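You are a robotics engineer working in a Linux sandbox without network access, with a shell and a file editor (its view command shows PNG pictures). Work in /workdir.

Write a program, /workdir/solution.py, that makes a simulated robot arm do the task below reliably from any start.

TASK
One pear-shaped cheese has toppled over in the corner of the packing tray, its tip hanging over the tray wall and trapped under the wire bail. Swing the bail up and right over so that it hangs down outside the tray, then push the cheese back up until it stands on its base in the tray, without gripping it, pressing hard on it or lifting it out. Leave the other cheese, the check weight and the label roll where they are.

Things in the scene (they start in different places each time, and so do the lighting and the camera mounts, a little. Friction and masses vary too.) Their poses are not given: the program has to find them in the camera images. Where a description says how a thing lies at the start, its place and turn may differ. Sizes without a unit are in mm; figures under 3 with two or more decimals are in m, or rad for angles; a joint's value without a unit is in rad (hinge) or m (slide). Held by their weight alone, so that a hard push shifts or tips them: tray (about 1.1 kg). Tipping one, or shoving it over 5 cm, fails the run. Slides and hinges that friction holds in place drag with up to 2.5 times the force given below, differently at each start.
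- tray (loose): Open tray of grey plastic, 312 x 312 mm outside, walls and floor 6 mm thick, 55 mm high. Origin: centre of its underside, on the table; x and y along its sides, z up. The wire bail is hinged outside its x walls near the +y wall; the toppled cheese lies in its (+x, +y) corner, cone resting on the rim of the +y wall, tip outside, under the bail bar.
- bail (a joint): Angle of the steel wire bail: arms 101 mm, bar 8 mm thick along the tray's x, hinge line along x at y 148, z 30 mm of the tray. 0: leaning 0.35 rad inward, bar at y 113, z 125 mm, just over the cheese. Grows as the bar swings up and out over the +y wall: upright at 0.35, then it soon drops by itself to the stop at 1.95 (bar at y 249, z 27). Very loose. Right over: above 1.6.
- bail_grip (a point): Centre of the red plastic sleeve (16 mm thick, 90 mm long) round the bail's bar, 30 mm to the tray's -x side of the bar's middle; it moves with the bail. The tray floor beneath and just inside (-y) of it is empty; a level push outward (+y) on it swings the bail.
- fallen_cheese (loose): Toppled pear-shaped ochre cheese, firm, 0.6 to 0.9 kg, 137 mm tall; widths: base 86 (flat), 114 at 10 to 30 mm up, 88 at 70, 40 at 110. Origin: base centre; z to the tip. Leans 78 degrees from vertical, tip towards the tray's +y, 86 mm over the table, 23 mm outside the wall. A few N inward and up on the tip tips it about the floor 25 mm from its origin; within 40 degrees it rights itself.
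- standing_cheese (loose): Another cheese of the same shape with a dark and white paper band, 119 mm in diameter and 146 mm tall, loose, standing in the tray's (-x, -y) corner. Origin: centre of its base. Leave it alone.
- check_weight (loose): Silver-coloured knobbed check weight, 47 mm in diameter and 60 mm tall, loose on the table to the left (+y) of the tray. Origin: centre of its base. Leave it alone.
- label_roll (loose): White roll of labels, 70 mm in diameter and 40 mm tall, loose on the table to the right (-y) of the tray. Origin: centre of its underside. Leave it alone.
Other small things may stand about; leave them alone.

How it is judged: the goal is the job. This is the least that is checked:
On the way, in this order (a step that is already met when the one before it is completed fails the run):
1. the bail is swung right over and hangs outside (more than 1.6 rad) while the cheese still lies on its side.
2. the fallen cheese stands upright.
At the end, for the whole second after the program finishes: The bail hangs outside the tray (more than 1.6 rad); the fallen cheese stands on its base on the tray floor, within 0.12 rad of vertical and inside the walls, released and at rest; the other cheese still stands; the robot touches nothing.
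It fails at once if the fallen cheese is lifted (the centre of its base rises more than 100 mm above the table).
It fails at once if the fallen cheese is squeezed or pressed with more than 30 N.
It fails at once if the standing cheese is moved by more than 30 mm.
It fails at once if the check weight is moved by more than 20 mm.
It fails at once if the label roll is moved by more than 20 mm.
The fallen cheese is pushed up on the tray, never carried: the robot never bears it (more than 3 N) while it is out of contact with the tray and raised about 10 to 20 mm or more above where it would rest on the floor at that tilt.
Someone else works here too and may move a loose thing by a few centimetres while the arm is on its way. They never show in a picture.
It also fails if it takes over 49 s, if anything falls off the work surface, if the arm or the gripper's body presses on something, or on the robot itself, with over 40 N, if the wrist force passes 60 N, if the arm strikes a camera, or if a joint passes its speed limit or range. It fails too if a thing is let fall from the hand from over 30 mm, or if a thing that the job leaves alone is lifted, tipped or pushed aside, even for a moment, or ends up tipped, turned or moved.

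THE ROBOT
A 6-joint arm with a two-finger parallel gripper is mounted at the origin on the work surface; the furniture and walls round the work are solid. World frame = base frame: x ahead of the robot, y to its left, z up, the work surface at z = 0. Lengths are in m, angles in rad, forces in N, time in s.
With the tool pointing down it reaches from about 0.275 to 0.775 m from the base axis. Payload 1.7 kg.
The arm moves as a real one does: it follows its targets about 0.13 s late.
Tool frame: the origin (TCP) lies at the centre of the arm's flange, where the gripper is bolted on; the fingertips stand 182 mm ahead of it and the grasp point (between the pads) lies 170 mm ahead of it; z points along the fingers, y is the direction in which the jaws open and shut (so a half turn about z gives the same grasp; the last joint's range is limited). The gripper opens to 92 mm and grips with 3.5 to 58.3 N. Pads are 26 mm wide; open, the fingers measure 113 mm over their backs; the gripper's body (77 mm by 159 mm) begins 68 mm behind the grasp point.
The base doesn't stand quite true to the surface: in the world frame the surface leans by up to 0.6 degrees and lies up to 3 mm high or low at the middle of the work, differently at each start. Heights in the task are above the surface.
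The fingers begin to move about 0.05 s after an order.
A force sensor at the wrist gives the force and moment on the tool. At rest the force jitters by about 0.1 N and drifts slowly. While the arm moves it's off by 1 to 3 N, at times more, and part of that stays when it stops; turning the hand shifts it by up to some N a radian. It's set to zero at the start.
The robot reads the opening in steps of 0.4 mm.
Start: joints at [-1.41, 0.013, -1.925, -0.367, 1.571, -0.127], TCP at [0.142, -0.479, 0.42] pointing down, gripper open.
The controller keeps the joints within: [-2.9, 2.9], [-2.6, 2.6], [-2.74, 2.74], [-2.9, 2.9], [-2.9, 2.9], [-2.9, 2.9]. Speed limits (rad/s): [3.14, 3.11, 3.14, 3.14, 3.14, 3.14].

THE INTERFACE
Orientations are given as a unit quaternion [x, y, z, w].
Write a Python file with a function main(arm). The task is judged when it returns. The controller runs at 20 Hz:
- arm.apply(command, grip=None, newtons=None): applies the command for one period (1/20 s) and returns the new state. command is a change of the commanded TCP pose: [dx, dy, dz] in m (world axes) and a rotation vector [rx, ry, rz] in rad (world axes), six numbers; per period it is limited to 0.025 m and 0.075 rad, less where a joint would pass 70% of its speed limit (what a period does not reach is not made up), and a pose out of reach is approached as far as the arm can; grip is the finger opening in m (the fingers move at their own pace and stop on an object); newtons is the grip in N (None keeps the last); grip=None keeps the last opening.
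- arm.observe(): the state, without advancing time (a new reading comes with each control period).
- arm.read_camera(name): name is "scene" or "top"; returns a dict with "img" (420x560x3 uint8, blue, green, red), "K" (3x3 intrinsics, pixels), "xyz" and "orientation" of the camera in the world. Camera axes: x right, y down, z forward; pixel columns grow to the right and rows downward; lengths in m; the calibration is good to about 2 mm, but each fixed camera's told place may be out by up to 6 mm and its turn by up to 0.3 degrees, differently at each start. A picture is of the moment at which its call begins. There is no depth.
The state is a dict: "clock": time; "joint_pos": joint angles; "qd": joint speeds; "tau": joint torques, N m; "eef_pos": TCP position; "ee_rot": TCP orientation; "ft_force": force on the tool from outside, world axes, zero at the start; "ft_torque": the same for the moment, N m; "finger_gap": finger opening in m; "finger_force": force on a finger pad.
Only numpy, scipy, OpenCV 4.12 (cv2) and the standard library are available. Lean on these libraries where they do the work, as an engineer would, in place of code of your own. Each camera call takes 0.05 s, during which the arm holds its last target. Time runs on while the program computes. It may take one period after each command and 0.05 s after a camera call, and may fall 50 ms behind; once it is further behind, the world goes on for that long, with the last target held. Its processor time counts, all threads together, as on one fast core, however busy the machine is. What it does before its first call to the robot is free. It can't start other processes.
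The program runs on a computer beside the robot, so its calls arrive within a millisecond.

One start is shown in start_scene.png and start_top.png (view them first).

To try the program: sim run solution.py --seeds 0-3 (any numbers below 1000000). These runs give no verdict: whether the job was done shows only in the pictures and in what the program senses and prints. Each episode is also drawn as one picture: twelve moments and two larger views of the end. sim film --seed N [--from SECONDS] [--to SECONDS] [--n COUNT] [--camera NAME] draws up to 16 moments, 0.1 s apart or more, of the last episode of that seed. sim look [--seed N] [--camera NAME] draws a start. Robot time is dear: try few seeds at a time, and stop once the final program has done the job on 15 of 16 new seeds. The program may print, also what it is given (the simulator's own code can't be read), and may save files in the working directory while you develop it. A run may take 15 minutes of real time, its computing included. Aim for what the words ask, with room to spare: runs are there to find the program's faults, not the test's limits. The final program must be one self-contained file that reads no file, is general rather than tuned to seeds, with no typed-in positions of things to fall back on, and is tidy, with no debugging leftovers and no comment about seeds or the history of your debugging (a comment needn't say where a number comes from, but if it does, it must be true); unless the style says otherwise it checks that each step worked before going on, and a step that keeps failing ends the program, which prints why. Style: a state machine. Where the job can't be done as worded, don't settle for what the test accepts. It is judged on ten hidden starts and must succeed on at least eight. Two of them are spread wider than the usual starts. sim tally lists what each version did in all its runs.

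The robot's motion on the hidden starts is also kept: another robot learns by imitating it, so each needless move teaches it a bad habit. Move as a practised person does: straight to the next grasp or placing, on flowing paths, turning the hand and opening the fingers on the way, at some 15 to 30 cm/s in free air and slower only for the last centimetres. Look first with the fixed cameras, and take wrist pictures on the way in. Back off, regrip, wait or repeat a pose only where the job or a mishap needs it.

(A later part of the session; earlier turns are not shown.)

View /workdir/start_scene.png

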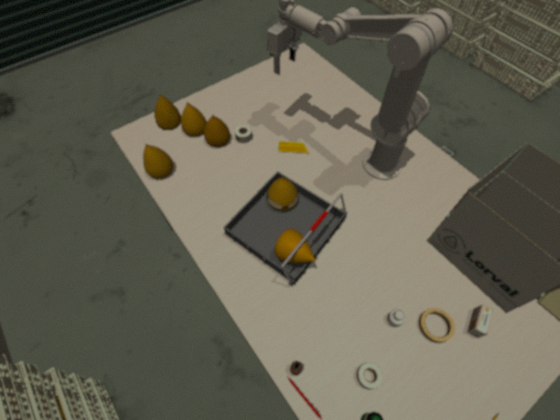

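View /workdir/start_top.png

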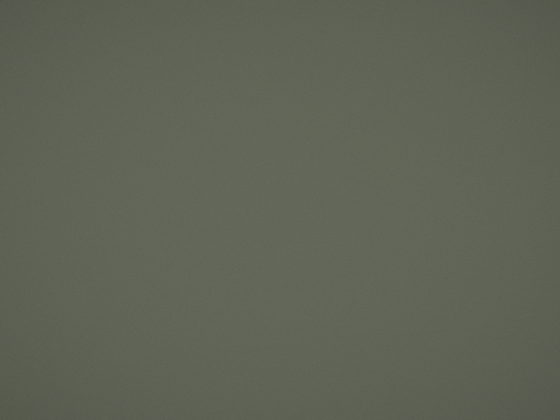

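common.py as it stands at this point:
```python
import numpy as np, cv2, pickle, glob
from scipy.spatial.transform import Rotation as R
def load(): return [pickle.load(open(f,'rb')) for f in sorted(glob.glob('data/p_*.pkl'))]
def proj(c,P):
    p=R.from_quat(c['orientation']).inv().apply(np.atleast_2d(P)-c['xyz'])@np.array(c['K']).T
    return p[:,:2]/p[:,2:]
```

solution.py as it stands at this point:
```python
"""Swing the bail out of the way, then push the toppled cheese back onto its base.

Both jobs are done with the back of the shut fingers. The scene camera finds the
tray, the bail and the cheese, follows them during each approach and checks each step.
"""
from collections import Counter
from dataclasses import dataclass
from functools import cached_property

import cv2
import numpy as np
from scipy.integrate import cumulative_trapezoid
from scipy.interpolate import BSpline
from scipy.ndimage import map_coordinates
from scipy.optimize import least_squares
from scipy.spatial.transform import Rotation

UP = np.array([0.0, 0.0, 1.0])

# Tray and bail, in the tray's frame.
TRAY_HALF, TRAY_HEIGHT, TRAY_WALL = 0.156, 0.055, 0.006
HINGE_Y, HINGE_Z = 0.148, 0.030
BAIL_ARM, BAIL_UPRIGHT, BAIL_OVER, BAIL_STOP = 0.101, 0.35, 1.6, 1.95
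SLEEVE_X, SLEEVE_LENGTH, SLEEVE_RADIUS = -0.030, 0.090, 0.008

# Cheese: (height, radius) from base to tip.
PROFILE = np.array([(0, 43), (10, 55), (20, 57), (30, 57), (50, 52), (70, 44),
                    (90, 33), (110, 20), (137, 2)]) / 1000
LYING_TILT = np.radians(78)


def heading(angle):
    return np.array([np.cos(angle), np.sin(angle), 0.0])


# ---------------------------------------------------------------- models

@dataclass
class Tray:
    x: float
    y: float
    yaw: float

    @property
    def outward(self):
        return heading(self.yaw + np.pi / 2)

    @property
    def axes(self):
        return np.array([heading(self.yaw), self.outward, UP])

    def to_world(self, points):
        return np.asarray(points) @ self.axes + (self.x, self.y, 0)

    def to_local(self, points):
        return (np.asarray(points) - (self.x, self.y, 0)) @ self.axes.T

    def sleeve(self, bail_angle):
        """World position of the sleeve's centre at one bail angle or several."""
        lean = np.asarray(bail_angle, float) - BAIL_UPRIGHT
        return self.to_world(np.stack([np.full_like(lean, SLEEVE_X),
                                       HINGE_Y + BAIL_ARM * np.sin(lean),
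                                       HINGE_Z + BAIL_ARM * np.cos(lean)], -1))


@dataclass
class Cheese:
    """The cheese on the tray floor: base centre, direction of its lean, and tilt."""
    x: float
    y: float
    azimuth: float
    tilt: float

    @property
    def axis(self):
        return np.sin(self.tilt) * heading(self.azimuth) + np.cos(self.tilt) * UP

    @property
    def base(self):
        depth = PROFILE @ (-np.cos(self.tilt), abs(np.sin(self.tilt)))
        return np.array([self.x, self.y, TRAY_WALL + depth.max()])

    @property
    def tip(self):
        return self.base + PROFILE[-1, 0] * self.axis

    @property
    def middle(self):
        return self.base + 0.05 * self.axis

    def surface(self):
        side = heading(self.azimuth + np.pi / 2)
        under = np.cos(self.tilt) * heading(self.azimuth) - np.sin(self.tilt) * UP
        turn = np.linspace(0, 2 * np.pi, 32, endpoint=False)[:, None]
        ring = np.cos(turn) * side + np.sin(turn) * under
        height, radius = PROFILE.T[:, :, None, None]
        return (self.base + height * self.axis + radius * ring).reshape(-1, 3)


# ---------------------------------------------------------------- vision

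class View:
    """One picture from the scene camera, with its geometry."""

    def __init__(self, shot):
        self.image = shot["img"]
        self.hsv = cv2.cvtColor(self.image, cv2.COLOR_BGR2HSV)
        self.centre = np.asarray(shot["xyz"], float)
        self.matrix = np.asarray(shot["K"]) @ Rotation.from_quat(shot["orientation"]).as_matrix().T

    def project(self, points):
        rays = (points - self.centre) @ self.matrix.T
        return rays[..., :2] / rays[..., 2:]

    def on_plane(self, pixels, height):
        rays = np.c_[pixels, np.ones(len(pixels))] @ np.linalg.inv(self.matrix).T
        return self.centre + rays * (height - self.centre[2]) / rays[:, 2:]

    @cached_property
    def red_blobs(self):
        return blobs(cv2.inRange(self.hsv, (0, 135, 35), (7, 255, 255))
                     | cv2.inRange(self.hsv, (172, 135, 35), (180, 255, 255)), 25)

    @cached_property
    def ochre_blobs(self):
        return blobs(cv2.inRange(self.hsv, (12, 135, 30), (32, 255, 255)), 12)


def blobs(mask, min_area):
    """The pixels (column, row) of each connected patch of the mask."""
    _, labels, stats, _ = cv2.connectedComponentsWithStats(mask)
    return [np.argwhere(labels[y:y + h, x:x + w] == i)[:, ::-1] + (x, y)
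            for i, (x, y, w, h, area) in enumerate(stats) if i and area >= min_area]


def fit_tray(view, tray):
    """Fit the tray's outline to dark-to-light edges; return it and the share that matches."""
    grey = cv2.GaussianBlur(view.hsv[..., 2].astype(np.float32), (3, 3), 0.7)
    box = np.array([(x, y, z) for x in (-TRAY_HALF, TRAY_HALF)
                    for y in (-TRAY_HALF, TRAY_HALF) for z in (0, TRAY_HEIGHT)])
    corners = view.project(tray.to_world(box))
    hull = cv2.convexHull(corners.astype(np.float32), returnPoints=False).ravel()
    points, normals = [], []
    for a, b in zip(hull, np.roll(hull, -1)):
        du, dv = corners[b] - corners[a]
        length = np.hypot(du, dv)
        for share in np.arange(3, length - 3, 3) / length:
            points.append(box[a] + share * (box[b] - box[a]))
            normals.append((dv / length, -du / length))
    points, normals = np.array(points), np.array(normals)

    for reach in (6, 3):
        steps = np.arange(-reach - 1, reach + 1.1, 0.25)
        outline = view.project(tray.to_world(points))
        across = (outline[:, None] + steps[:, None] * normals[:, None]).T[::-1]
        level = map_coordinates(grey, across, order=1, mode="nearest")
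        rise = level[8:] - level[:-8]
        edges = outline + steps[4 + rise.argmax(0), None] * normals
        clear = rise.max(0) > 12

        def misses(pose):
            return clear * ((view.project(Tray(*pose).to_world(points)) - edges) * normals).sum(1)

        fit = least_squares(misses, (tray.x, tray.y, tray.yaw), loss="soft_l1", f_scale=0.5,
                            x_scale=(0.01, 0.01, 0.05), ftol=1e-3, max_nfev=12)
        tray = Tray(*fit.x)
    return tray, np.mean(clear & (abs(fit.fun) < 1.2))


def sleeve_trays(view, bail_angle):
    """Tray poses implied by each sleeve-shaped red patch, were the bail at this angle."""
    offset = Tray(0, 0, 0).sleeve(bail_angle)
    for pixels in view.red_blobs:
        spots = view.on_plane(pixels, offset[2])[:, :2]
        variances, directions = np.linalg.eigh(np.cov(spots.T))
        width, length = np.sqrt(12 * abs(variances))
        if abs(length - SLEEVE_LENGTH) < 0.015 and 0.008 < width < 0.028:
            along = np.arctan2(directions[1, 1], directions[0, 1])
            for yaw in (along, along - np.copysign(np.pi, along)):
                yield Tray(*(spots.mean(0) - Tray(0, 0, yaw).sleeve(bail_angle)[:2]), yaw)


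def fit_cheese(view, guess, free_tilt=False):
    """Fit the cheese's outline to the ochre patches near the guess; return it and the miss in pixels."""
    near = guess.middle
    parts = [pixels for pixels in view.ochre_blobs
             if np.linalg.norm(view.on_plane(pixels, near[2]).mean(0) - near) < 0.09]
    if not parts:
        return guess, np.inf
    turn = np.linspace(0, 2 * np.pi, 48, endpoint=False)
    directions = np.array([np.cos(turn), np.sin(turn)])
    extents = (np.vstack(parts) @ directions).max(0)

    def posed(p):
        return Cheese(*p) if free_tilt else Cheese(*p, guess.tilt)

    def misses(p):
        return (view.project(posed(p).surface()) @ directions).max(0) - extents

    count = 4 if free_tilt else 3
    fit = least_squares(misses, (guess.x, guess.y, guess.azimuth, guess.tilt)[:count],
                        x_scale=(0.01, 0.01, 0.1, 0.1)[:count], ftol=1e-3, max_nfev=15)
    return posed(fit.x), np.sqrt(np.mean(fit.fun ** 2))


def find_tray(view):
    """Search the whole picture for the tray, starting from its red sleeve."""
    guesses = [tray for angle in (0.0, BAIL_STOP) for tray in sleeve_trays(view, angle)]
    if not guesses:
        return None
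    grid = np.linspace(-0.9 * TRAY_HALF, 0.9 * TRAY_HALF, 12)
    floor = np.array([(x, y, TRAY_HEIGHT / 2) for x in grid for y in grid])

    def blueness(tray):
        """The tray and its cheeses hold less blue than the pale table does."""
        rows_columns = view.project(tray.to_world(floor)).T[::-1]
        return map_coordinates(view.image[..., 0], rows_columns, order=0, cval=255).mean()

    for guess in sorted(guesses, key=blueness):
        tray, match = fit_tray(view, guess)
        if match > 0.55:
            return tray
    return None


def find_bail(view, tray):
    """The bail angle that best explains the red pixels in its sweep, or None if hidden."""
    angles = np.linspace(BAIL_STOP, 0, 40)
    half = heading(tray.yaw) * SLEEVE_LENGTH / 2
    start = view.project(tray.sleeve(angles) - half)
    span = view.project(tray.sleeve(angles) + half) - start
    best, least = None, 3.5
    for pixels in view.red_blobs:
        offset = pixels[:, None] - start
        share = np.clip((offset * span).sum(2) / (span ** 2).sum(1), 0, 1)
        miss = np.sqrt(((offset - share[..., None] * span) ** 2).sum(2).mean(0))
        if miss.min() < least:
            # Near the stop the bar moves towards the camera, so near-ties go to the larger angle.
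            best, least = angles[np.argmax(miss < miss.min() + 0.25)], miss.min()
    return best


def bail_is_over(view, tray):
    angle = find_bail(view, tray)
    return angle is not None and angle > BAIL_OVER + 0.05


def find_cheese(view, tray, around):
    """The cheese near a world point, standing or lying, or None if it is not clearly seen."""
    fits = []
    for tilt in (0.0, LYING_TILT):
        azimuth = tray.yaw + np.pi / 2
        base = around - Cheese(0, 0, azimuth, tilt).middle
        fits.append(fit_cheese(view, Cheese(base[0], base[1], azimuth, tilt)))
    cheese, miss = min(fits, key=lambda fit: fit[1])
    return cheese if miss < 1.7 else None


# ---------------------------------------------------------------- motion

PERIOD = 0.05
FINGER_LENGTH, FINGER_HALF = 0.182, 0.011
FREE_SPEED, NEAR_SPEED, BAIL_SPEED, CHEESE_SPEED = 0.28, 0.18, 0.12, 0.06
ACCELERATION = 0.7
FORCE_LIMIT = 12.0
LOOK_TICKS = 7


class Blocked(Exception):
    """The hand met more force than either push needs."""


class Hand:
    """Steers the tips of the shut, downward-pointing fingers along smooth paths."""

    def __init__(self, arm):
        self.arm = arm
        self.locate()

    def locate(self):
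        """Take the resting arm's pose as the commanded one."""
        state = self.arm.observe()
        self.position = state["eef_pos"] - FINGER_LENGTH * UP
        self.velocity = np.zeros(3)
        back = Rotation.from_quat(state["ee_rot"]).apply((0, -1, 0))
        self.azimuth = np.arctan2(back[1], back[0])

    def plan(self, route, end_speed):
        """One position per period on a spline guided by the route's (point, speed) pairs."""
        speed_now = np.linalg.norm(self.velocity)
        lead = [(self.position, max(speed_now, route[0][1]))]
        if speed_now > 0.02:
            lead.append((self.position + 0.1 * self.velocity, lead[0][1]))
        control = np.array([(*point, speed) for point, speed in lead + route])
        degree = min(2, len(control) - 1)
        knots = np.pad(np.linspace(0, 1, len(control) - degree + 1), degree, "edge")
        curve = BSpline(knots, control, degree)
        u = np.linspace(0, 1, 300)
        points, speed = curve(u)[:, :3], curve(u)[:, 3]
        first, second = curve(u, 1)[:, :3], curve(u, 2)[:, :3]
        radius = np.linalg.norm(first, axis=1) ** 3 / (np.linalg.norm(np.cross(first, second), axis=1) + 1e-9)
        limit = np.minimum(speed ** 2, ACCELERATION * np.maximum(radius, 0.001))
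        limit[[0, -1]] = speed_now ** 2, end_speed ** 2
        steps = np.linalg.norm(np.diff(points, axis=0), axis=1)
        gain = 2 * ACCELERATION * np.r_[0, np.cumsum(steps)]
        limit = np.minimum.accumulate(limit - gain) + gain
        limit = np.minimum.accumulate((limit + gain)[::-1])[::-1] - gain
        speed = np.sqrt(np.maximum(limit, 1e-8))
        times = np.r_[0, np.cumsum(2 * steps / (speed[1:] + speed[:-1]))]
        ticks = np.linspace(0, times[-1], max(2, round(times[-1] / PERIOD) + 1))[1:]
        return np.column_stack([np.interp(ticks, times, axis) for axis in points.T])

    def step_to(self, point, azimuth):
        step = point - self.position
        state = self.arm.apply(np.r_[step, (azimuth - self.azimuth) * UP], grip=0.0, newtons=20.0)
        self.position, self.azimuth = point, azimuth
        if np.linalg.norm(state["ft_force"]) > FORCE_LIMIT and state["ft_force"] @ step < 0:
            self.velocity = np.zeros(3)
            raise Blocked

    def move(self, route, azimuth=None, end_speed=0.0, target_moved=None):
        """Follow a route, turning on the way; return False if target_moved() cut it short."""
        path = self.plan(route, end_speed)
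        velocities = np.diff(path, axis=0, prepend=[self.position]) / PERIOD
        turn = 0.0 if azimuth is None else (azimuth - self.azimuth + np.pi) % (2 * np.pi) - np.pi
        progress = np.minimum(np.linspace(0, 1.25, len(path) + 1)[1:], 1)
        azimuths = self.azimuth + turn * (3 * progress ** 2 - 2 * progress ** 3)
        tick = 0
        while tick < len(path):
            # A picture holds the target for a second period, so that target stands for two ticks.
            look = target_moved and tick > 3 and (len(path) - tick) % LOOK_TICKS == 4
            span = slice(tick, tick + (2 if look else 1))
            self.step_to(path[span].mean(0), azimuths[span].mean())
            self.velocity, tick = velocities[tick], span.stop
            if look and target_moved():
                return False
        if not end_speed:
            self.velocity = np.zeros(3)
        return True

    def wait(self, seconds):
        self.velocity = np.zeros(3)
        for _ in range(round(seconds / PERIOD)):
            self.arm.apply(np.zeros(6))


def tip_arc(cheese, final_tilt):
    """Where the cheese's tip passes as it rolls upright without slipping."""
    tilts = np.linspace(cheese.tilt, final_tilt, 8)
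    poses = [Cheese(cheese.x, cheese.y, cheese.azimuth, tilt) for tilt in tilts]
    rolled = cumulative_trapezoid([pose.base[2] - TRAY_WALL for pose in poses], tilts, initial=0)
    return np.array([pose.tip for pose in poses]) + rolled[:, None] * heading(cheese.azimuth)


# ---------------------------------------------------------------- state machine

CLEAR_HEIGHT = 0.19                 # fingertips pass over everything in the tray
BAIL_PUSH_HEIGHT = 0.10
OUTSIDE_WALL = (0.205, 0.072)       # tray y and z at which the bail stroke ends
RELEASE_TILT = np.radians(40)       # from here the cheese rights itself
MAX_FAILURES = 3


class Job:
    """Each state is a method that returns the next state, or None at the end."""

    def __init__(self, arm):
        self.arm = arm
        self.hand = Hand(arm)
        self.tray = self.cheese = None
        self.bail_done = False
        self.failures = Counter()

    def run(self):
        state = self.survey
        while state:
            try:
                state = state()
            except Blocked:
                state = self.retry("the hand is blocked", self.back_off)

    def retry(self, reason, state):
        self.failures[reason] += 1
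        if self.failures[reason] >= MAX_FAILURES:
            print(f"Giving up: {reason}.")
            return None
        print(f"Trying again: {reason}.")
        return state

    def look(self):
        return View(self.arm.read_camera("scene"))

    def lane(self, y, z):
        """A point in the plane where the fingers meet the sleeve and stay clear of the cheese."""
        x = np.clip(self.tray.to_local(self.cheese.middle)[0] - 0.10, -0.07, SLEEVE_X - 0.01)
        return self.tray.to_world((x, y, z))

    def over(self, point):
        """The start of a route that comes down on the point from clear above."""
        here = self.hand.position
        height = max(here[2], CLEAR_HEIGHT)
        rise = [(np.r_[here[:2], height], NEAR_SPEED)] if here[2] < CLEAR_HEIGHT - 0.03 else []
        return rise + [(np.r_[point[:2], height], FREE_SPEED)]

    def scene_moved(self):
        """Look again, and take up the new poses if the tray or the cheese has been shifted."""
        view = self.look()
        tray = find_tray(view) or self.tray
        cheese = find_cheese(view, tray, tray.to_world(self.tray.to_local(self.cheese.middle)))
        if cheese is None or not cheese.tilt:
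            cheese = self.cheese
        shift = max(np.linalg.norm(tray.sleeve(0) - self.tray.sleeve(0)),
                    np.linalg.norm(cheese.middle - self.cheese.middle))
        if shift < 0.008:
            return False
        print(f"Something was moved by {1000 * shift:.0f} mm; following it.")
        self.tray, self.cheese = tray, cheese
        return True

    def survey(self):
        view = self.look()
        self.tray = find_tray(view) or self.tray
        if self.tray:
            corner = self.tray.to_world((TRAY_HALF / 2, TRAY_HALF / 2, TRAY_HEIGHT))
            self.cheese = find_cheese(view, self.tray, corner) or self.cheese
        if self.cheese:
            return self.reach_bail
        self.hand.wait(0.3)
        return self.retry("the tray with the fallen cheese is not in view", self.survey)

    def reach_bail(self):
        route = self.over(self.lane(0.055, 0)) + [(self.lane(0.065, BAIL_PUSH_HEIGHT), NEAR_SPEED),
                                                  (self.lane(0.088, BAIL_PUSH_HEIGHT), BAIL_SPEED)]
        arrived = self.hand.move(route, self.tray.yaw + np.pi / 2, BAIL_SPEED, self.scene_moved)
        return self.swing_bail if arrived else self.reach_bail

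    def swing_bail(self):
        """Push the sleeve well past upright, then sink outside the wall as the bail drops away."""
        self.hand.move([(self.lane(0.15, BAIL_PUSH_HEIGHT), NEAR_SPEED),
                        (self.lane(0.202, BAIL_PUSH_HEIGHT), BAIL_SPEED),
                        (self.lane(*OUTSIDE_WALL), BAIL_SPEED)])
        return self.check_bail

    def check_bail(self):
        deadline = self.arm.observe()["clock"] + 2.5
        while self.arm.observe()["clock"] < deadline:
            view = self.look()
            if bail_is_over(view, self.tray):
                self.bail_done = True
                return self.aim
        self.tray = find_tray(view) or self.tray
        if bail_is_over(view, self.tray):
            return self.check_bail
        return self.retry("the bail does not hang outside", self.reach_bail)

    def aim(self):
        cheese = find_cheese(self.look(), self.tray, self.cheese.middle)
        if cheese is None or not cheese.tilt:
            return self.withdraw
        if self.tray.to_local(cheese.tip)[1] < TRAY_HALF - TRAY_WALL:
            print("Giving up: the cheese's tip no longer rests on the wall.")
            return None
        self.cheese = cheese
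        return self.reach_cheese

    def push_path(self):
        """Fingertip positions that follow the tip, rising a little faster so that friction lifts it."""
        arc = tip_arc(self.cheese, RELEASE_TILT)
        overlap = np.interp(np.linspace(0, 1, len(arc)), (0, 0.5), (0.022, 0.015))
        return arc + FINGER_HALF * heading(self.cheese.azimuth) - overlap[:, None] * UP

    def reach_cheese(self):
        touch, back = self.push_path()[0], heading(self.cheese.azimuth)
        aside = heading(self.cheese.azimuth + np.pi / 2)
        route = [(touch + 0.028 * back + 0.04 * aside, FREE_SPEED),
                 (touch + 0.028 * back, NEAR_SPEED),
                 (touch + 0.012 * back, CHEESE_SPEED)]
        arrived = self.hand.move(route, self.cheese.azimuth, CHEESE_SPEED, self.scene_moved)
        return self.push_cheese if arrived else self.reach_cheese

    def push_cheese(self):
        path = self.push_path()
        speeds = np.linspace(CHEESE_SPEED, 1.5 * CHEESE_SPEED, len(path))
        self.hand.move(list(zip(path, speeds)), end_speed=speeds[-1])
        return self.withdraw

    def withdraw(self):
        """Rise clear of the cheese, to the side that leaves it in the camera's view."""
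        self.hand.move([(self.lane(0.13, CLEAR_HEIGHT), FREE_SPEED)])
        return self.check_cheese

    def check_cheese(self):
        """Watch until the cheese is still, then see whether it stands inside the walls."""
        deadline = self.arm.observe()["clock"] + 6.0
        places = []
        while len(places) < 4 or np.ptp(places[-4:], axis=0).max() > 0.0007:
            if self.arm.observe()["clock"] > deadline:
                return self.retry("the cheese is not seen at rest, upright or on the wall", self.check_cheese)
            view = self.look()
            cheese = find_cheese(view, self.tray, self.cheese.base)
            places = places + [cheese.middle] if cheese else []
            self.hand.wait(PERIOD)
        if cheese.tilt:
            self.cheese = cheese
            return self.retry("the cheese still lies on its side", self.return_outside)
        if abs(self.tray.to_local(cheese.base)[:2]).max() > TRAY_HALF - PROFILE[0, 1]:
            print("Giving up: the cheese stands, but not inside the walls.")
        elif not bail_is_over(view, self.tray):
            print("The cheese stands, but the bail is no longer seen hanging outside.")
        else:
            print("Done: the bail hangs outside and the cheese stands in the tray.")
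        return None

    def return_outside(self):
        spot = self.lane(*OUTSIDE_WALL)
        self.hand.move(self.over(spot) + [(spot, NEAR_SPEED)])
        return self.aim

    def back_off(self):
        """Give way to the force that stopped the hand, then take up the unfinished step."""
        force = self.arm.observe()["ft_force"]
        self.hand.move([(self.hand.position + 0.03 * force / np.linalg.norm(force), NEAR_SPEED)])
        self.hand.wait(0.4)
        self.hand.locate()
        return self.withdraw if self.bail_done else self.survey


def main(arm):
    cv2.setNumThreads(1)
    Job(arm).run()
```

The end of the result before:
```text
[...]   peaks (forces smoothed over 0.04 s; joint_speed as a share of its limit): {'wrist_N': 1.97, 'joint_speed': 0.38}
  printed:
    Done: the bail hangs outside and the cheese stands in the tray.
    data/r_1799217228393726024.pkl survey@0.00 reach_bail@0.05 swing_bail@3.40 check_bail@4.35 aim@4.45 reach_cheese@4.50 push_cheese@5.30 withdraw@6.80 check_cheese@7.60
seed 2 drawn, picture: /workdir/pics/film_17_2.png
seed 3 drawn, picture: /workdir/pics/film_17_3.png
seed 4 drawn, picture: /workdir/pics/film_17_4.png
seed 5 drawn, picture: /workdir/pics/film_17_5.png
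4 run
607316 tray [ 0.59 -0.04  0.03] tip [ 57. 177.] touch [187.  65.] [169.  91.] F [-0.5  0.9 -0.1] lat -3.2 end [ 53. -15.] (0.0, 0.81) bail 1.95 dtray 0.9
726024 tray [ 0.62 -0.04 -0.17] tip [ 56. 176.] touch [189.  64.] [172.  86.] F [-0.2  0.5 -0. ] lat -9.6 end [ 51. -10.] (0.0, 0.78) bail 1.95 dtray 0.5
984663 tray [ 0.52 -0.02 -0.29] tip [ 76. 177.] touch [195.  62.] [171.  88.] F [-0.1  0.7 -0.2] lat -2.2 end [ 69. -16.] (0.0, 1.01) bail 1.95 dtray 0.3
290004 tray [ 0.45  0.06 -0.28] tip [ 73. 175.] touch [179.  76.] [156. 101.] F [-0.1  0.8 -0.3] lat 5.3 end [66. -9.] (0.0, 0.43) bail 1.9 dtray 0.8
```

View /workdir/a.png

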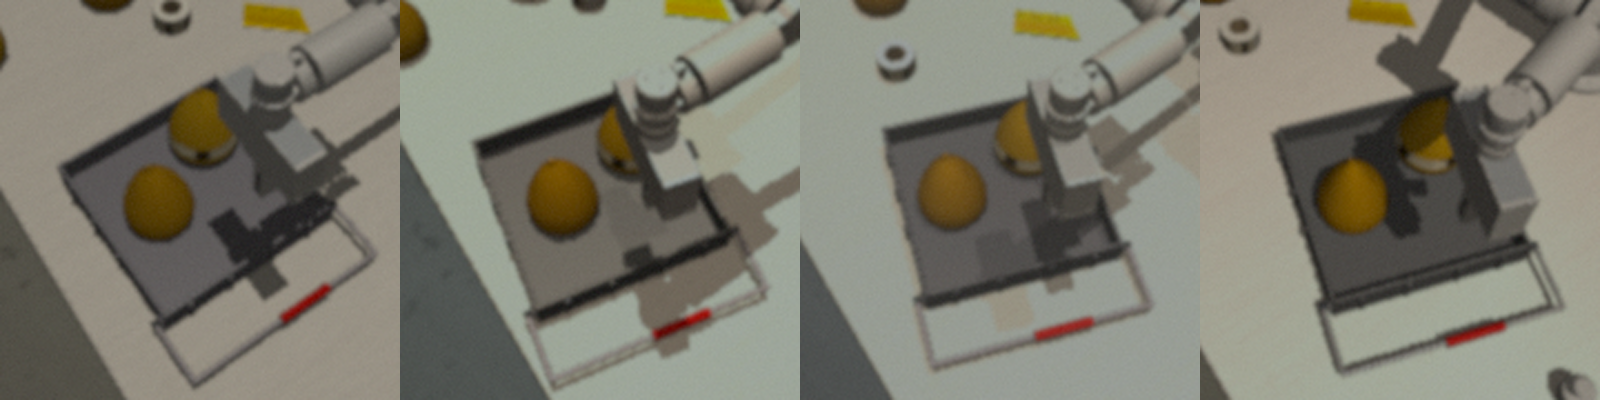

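```bash
cd /workdir; cat > t2.py <<'E'
import glob,pickle,solution as S
from solution import *
from common import load
items=[]
turn=np.linspace(0,2*np.pi,48,endpoint=False);D=np.array([np.cos(turn),np.sin(turn)])
def add(v,tr,c):
    n=c.middle;P=np.vstack([p for p in v.ochre_blobs if np.linalg.norm(v.on_plane(p,n[2]).mean(0)-n)<.09]);items.append((v,tr,c,(P@D).max(0)))
for d in load():
    v=View(d['scene']);tr=find_tray(v);add(v,tr,find_cheese(v,tr,tr.to_world((.078,.078,.055))))
for f in sorted(glob.glob('data/r_*'))[-4:]:
    L=pickle.load(open(f,'rb'));tr=Tray(**L['st'][-1][2]);v=View(L['c'][-1][1]);add(v,tr,find_cheese(v,tr,tr.to_world((.07,0,.055))))
P0=PROFILE.copy()
def res(p):
    S.PROFILE[:,1]=p[:9]; r=[(p[:9]-P0[:,1])*300]
    for i,(v,tr,c,e) in enumerate(items):
        q=p[10+3*i:13+3*i]; r.append((v.project(Cheese(*q,p[9] if c.tilt else 0).surface())@D).max(0)-e)
    r.append([w*(p[9]-LYING_TILT)])
    return np.concatenate(r)
for w in (1e4,0):
    p=np.r_[P0[:,1],LYING_TILT,np.ravel([(c.x,c.y,c.azimuth) for _,_,c,_ in items])]
    f=least_squares(res,p,x_scale='jac',max_nfev=30);print((f.x[:9]*1e3).round(1),np.degrees(f.x[9]),f.fun.std())
    for i,(v,tr,c,e) in enumerate(items):
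        k=Cheese(*f.x[10+3*i:13+3*i],f.x[9] if c.tilt else 0);print(i,(tr.to_local(k.tip)*1e3).round(1),(tr.to_local(k.base)*1e3).round(1),round(k.azimuth-tr.yaw-np.pi/2,3))
E
OMP_NUM_THREADS=1 python3 t2.py
```

```text
[35.5 50.3 53.9 53.9 50.  42.9 34.1 21.2  0. ] 77.9998798549941 0.38015231889763323
0 [ 64.8 167.1  83.1] [62.4 33.1 54.6] -0.018
1 [ 81.1 172.   83.1] [75.6 38.1 54.6] -0.041
2 [ 54.1 173.7  83.1] [53.6 39.7 54.6] -0.004
3 [ 71.4 172.6  83.1] [68.  38.7 54.6] -0.025
4 [ 54.6 173.9  83.1] [51.  40.  54.6] -0.027
5 [ 75.1 173.7  83.1] [69.8 39.8 54.6] -0.04
6 [ 86.1 173.3  83.1] [80.3 39.5 54.6] -0.043
7 [ 63.7 171.   83.1] [58.7 37.1 54.6] -0.037
8 [ 80.  171.5  83.1] [77.3 37.5 54.6] -0.02
9 [ 75.3 173.   83.1] [72.5 39.1 54.6] -0.021
10 [ 71.  165.8  83.1] [64.8 31.9 54.6] -0.046
11 [ 65.5 173.6  83.1] [60.7 39.6 54.6] -0.035
12 [ 54.2 -12.9 143. ] [ 54.2 -12.9   6. ] -0.141
13 [ 51.4  -6.9 143. ] [51.4 -6.9  6. ] 0.133
14 [ 69.9 -13.1 143. ] [ 69.9 -13.1   6. ] 0.026
15 [ 67.3  -6.3 143. ] [67.3 -6.3  6. ] -0.054
[36.8 51.8 54.3 53.6 49.1 42.1 33.  20.8  0.9] 73.98141151616355 0.3699367048822341
0 [ 67.  167.5  90.8] [61.8 35.9 53. ] -0.04
1 [ 82.3 173.5  90.8] [75.4 42.  53. ] -0.052
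2 [ 56.  175.2  90.8] [52.9 43.5 53. ] -0.024
3 [ 73.1 174.1  90.8] [67.5 42.5 53. ] -0.042
4 [ 55.3 175.6  90.8] [50.8 44.  53. ] -0.034
5 [ 75.9 175.5  90.8] [69.7 44.  53. ] -0.047
6 [ 87.  175.   90.8] [80.2 43.5 53. ] -0.051
7 [ 65.3 172.   90.8] [58.3 40.5 53. ] -0.053
8 [ 82.8 172.1  90.8] [76.6 40.6 53. ] -0.047
9 [ 77.2 174.2  90.8] [72.  42.6 53. ] -0.039
10 [ 71.7 167.8  90.8] [64.9 36.3 53. ] -0.052
11 [ 66.2 175.6  90.8] [60.6 44.  53. ] -0.042
12 [ 53.7 -14.2 143. ] [ 53.7 -14.2   6. ] -0.14
13 [ 51.2  -8.2 143. ] [51.2 -8.2  6. ] 0.097
14 [ 69.6 -14.4 143. ] [ 69.6 -14.4   6. ] 0.018
15 [ 66.8  -7.6 143. ] [66.8 -7.6  6. ] -0.184
```

```bash
cd /workdir; cp solution.py v1.py; python3 - <<'E'
s=open('solution.py').read()
a=s.index("def fit_tray("); b=s.index("def sleeve_trays")
s=s[:a]+'''def box_outline(view, centre, yaw, size, open_top=False):
    """Points along the outline of an upright box standing on centre, and their outward image normals."""
    unit = np.array([(x, y, z) for x in (-0.5, 0.5) for y in (-0.5, 0.5) for z in (0, 1)])
    box = centre + Rotation.from_rotvec(yaw * UP).apply(unit * size)
    corners = view.project(box)
    hull = cv2.convexHull(corners.astype(np.float32), returnPoints=False).ravel()
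    points, normals = [], []
    for a, b in zip(hull, np.roll(hull, -1)):
        if open_top and unit[a, 2] and unit[b, 2]:
            continue
        du, dv = corners[b] - corners[a]
        length = np.hypot(du, dv)
        for share in np.arange(1.5, length - 1, 2) / length:
            points.append(box[a] + share * (box[b] - box[a]))
            normals.append((dv / length, -du / length))
    return np.array(points), np.array(normals)


def fit_outline(view, outline_of, normals, pose):
    """Fit outline_of(pose) to dark-to-light edges; return the pose and the share that matches."""
    grey = cv2.GaussianBlur(view.hsv[..., 2].astype(np.float32), (3, 3), 0.7)
    for reach in (6, 3):
        steps = np.arange(-reach - 1, reach + 1.1, 0.25)
        outline = outline_of(pose)
        across = (outline[:, None] + steps[:, None] * normals[:, None]).T[::-1]
        level = map_coordinates(grey, across, order=1, mode="nearest")
        rise = level[8:] - level[:-8]
        edges = outline + steps[4 + rise.argmax(0), None] * normals
        clear = rise.max(0) > 12
        fit = least_squares(lambda p: clear * ((outline_of(p) - edges) * normals).sum(1), pose,
                            loss="soft_l1", f_scale=0.5, x_scale="jac", ftol=1e-3, max_nfev=15)
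        pose = fit.x
    return pose, np.mean(clear & (abs(fit.fun) < 1.2))


def fit_tray(view, guess):
    size = (2 * TRAY_HALF, 2 * TRAY_HALF, TRAY_HEIGHT)
    points, normals = box_outline(view, (guess.x, guess.y, 0), guess.yaw, size)
    points = guess.to_local(points)
    pose, match = fit_outline(view, lambda p: view.project(Tray(*p).to_world(points)), normals,
                              (guess.x, guess.y, guess.yaw))
    return Tray(*pose), match


'''+s[b:]
open('solution.py','w').write(s)
E
cat > t3.py <<'E'
import glob,pickle
from solution import *
T=[]
for f in sorted(glob.glob('data/r_*')):
    L=pickle.load(open(f,'rb'));print(f);row=[]
    for o,c in L['c']:
        if not 1.2<o['clock']<3.7: continue
        v=View(c);R=Rotation.from_quat(o['ee_rot']);x=R.apply((1,0,0));yaw=np.arctan2(x[1],x[0]);out=[]
        tip=o['eef_pos']+R.apply((0,0,.182));q=np.maximum((v.project(tip)-(30,45)).astype(int),0)
        im=cv2.resize(c['img'][q[1]:q[1]+60,q[0]:q[0]+60],None,fx=6,fy=6,interpolation=cv2.INTER_CUBIC)
        for z,size in ((.102,(.077,.159,.04)),(.182,(.026,.021,.03))):
            P,N=box_outline(v,o['eef_pos']+R.apply((0,0,z)),yaw,size,True);p=v.project(P)
            s,m=fit_outline(v,lambda s:p+s,N,np.zeros(2));out+=[s.round(1),round(m,2)]
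            for k in p: cv2.circle(im,tuple(((k-q+.5)*6).astype(int).tolist()),1,(0,255,0))
        print('  %.2f'%o['clock'],*out);row.append(im)
    T.append(np.hstack(row[:5]))
cv2.imwrite('a.png',np.vstack(T))
E
python3 t3.py
```

View /workdir/a.png

```text
data/r_1799215156492272012.pkl
  1.35 [-5.7 -3.7] 0.44 [-1.3  1.3] 1.0
  1.80 [ 4.1 -3.5] 0.7 [-1.1  1. ] 1.0
  2.25 [ 3.5 -4.3] 0.6 [-1.  1.] 0.78
  2.70 [ 3.  -5.5] 0.56 [-1.4  0.9] 1.0
  3.15 [ 2.5 -6.3] 0.65 [-1.3  0.7] 1.0
  3.60 [-4.3  2.3] 0.13 [-3.9 -3.8] 0.1
data/r_1799217227311607316.pkl
  1.35 [-5.3 -4.5] 0.43 [-1.  -0.3] 1.0
  1.70 [ 4.2 -4.5] 0.65 [-1.  -0.3] 1.0
  2.05 [ 3.7 -5.6] 0.62 [-0.7 -0.5] 0.78
  2.40 [ 3.4 -6.4] 0.62 [-3.4  1.2] 0.44
  2.75 [ 3.3 -6.2] 0.57 [-0.8 -0.5] 0.56
  3.10 [ 4.3 -4.6] 0.68 [-0.8 -0.3] 0.78
data/r_1799217228393726024.pkl
  1.50 [-6.5 -5.7] 0.49 [-1.8 -1. ] 1.0
  1.85 [ 3.8 -1. ] 0.68 [-2.  -0.8] 1.0
  2.20 [ 3.3 -5.8] 0.6 [-1.7 -0.9] 0.89
  2.55 [ 3.1 -6.4] 0.62 [-1.8 -0.4] 0.56
  2.90 [ 3.5 -5.3] 0.4 [-2.4  7.9] 0.44
  3.25 [ 2.5 -5.4] 0.59 [-0.4  4.3] 0.33
data/r_1799217231368984663.pkl
  1.35 [-4.3 -6.1] 0.47 [-0.5 -2.2] 1.0
  1.70 [ 5.5 -2. ] 0.42 [-0.9 -2.3] 0.75
  2.05 [ 5.4 -6.6] 0.66 [ 0.2 -1.9] 1.0
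  2.40 [ 5.1 -7.4] 0.52 [-6.2 -0.9] 0.22
  2.75 [ 5.7 -5.7] 0.42 [0. 0.] 0.22
  3.10 [-3.1  3.3] 0.62 [-6.8 -0.9] 0.44
data/r_1799217235609290004.pkl
  1.50 [-0.7 -0.9] 0.22 [0.8 1.5] 0.6
  1.85 [6.9 1.5] 0.71 [-2.9  3.2] 0.44
  2.20 [ 4.9 -2.4] 0.42 [0.8 1.2] 0.78
  2.55 [ 4.5 -7. ] 0.36 [1.7 1.4] 0.67
  2.90 [-1. -5.] 0.21 [-18.2  83.1] 0.44
  3.25 [ 3.8 -1.5] 0.33 [1.3 9.8] 0.33
```

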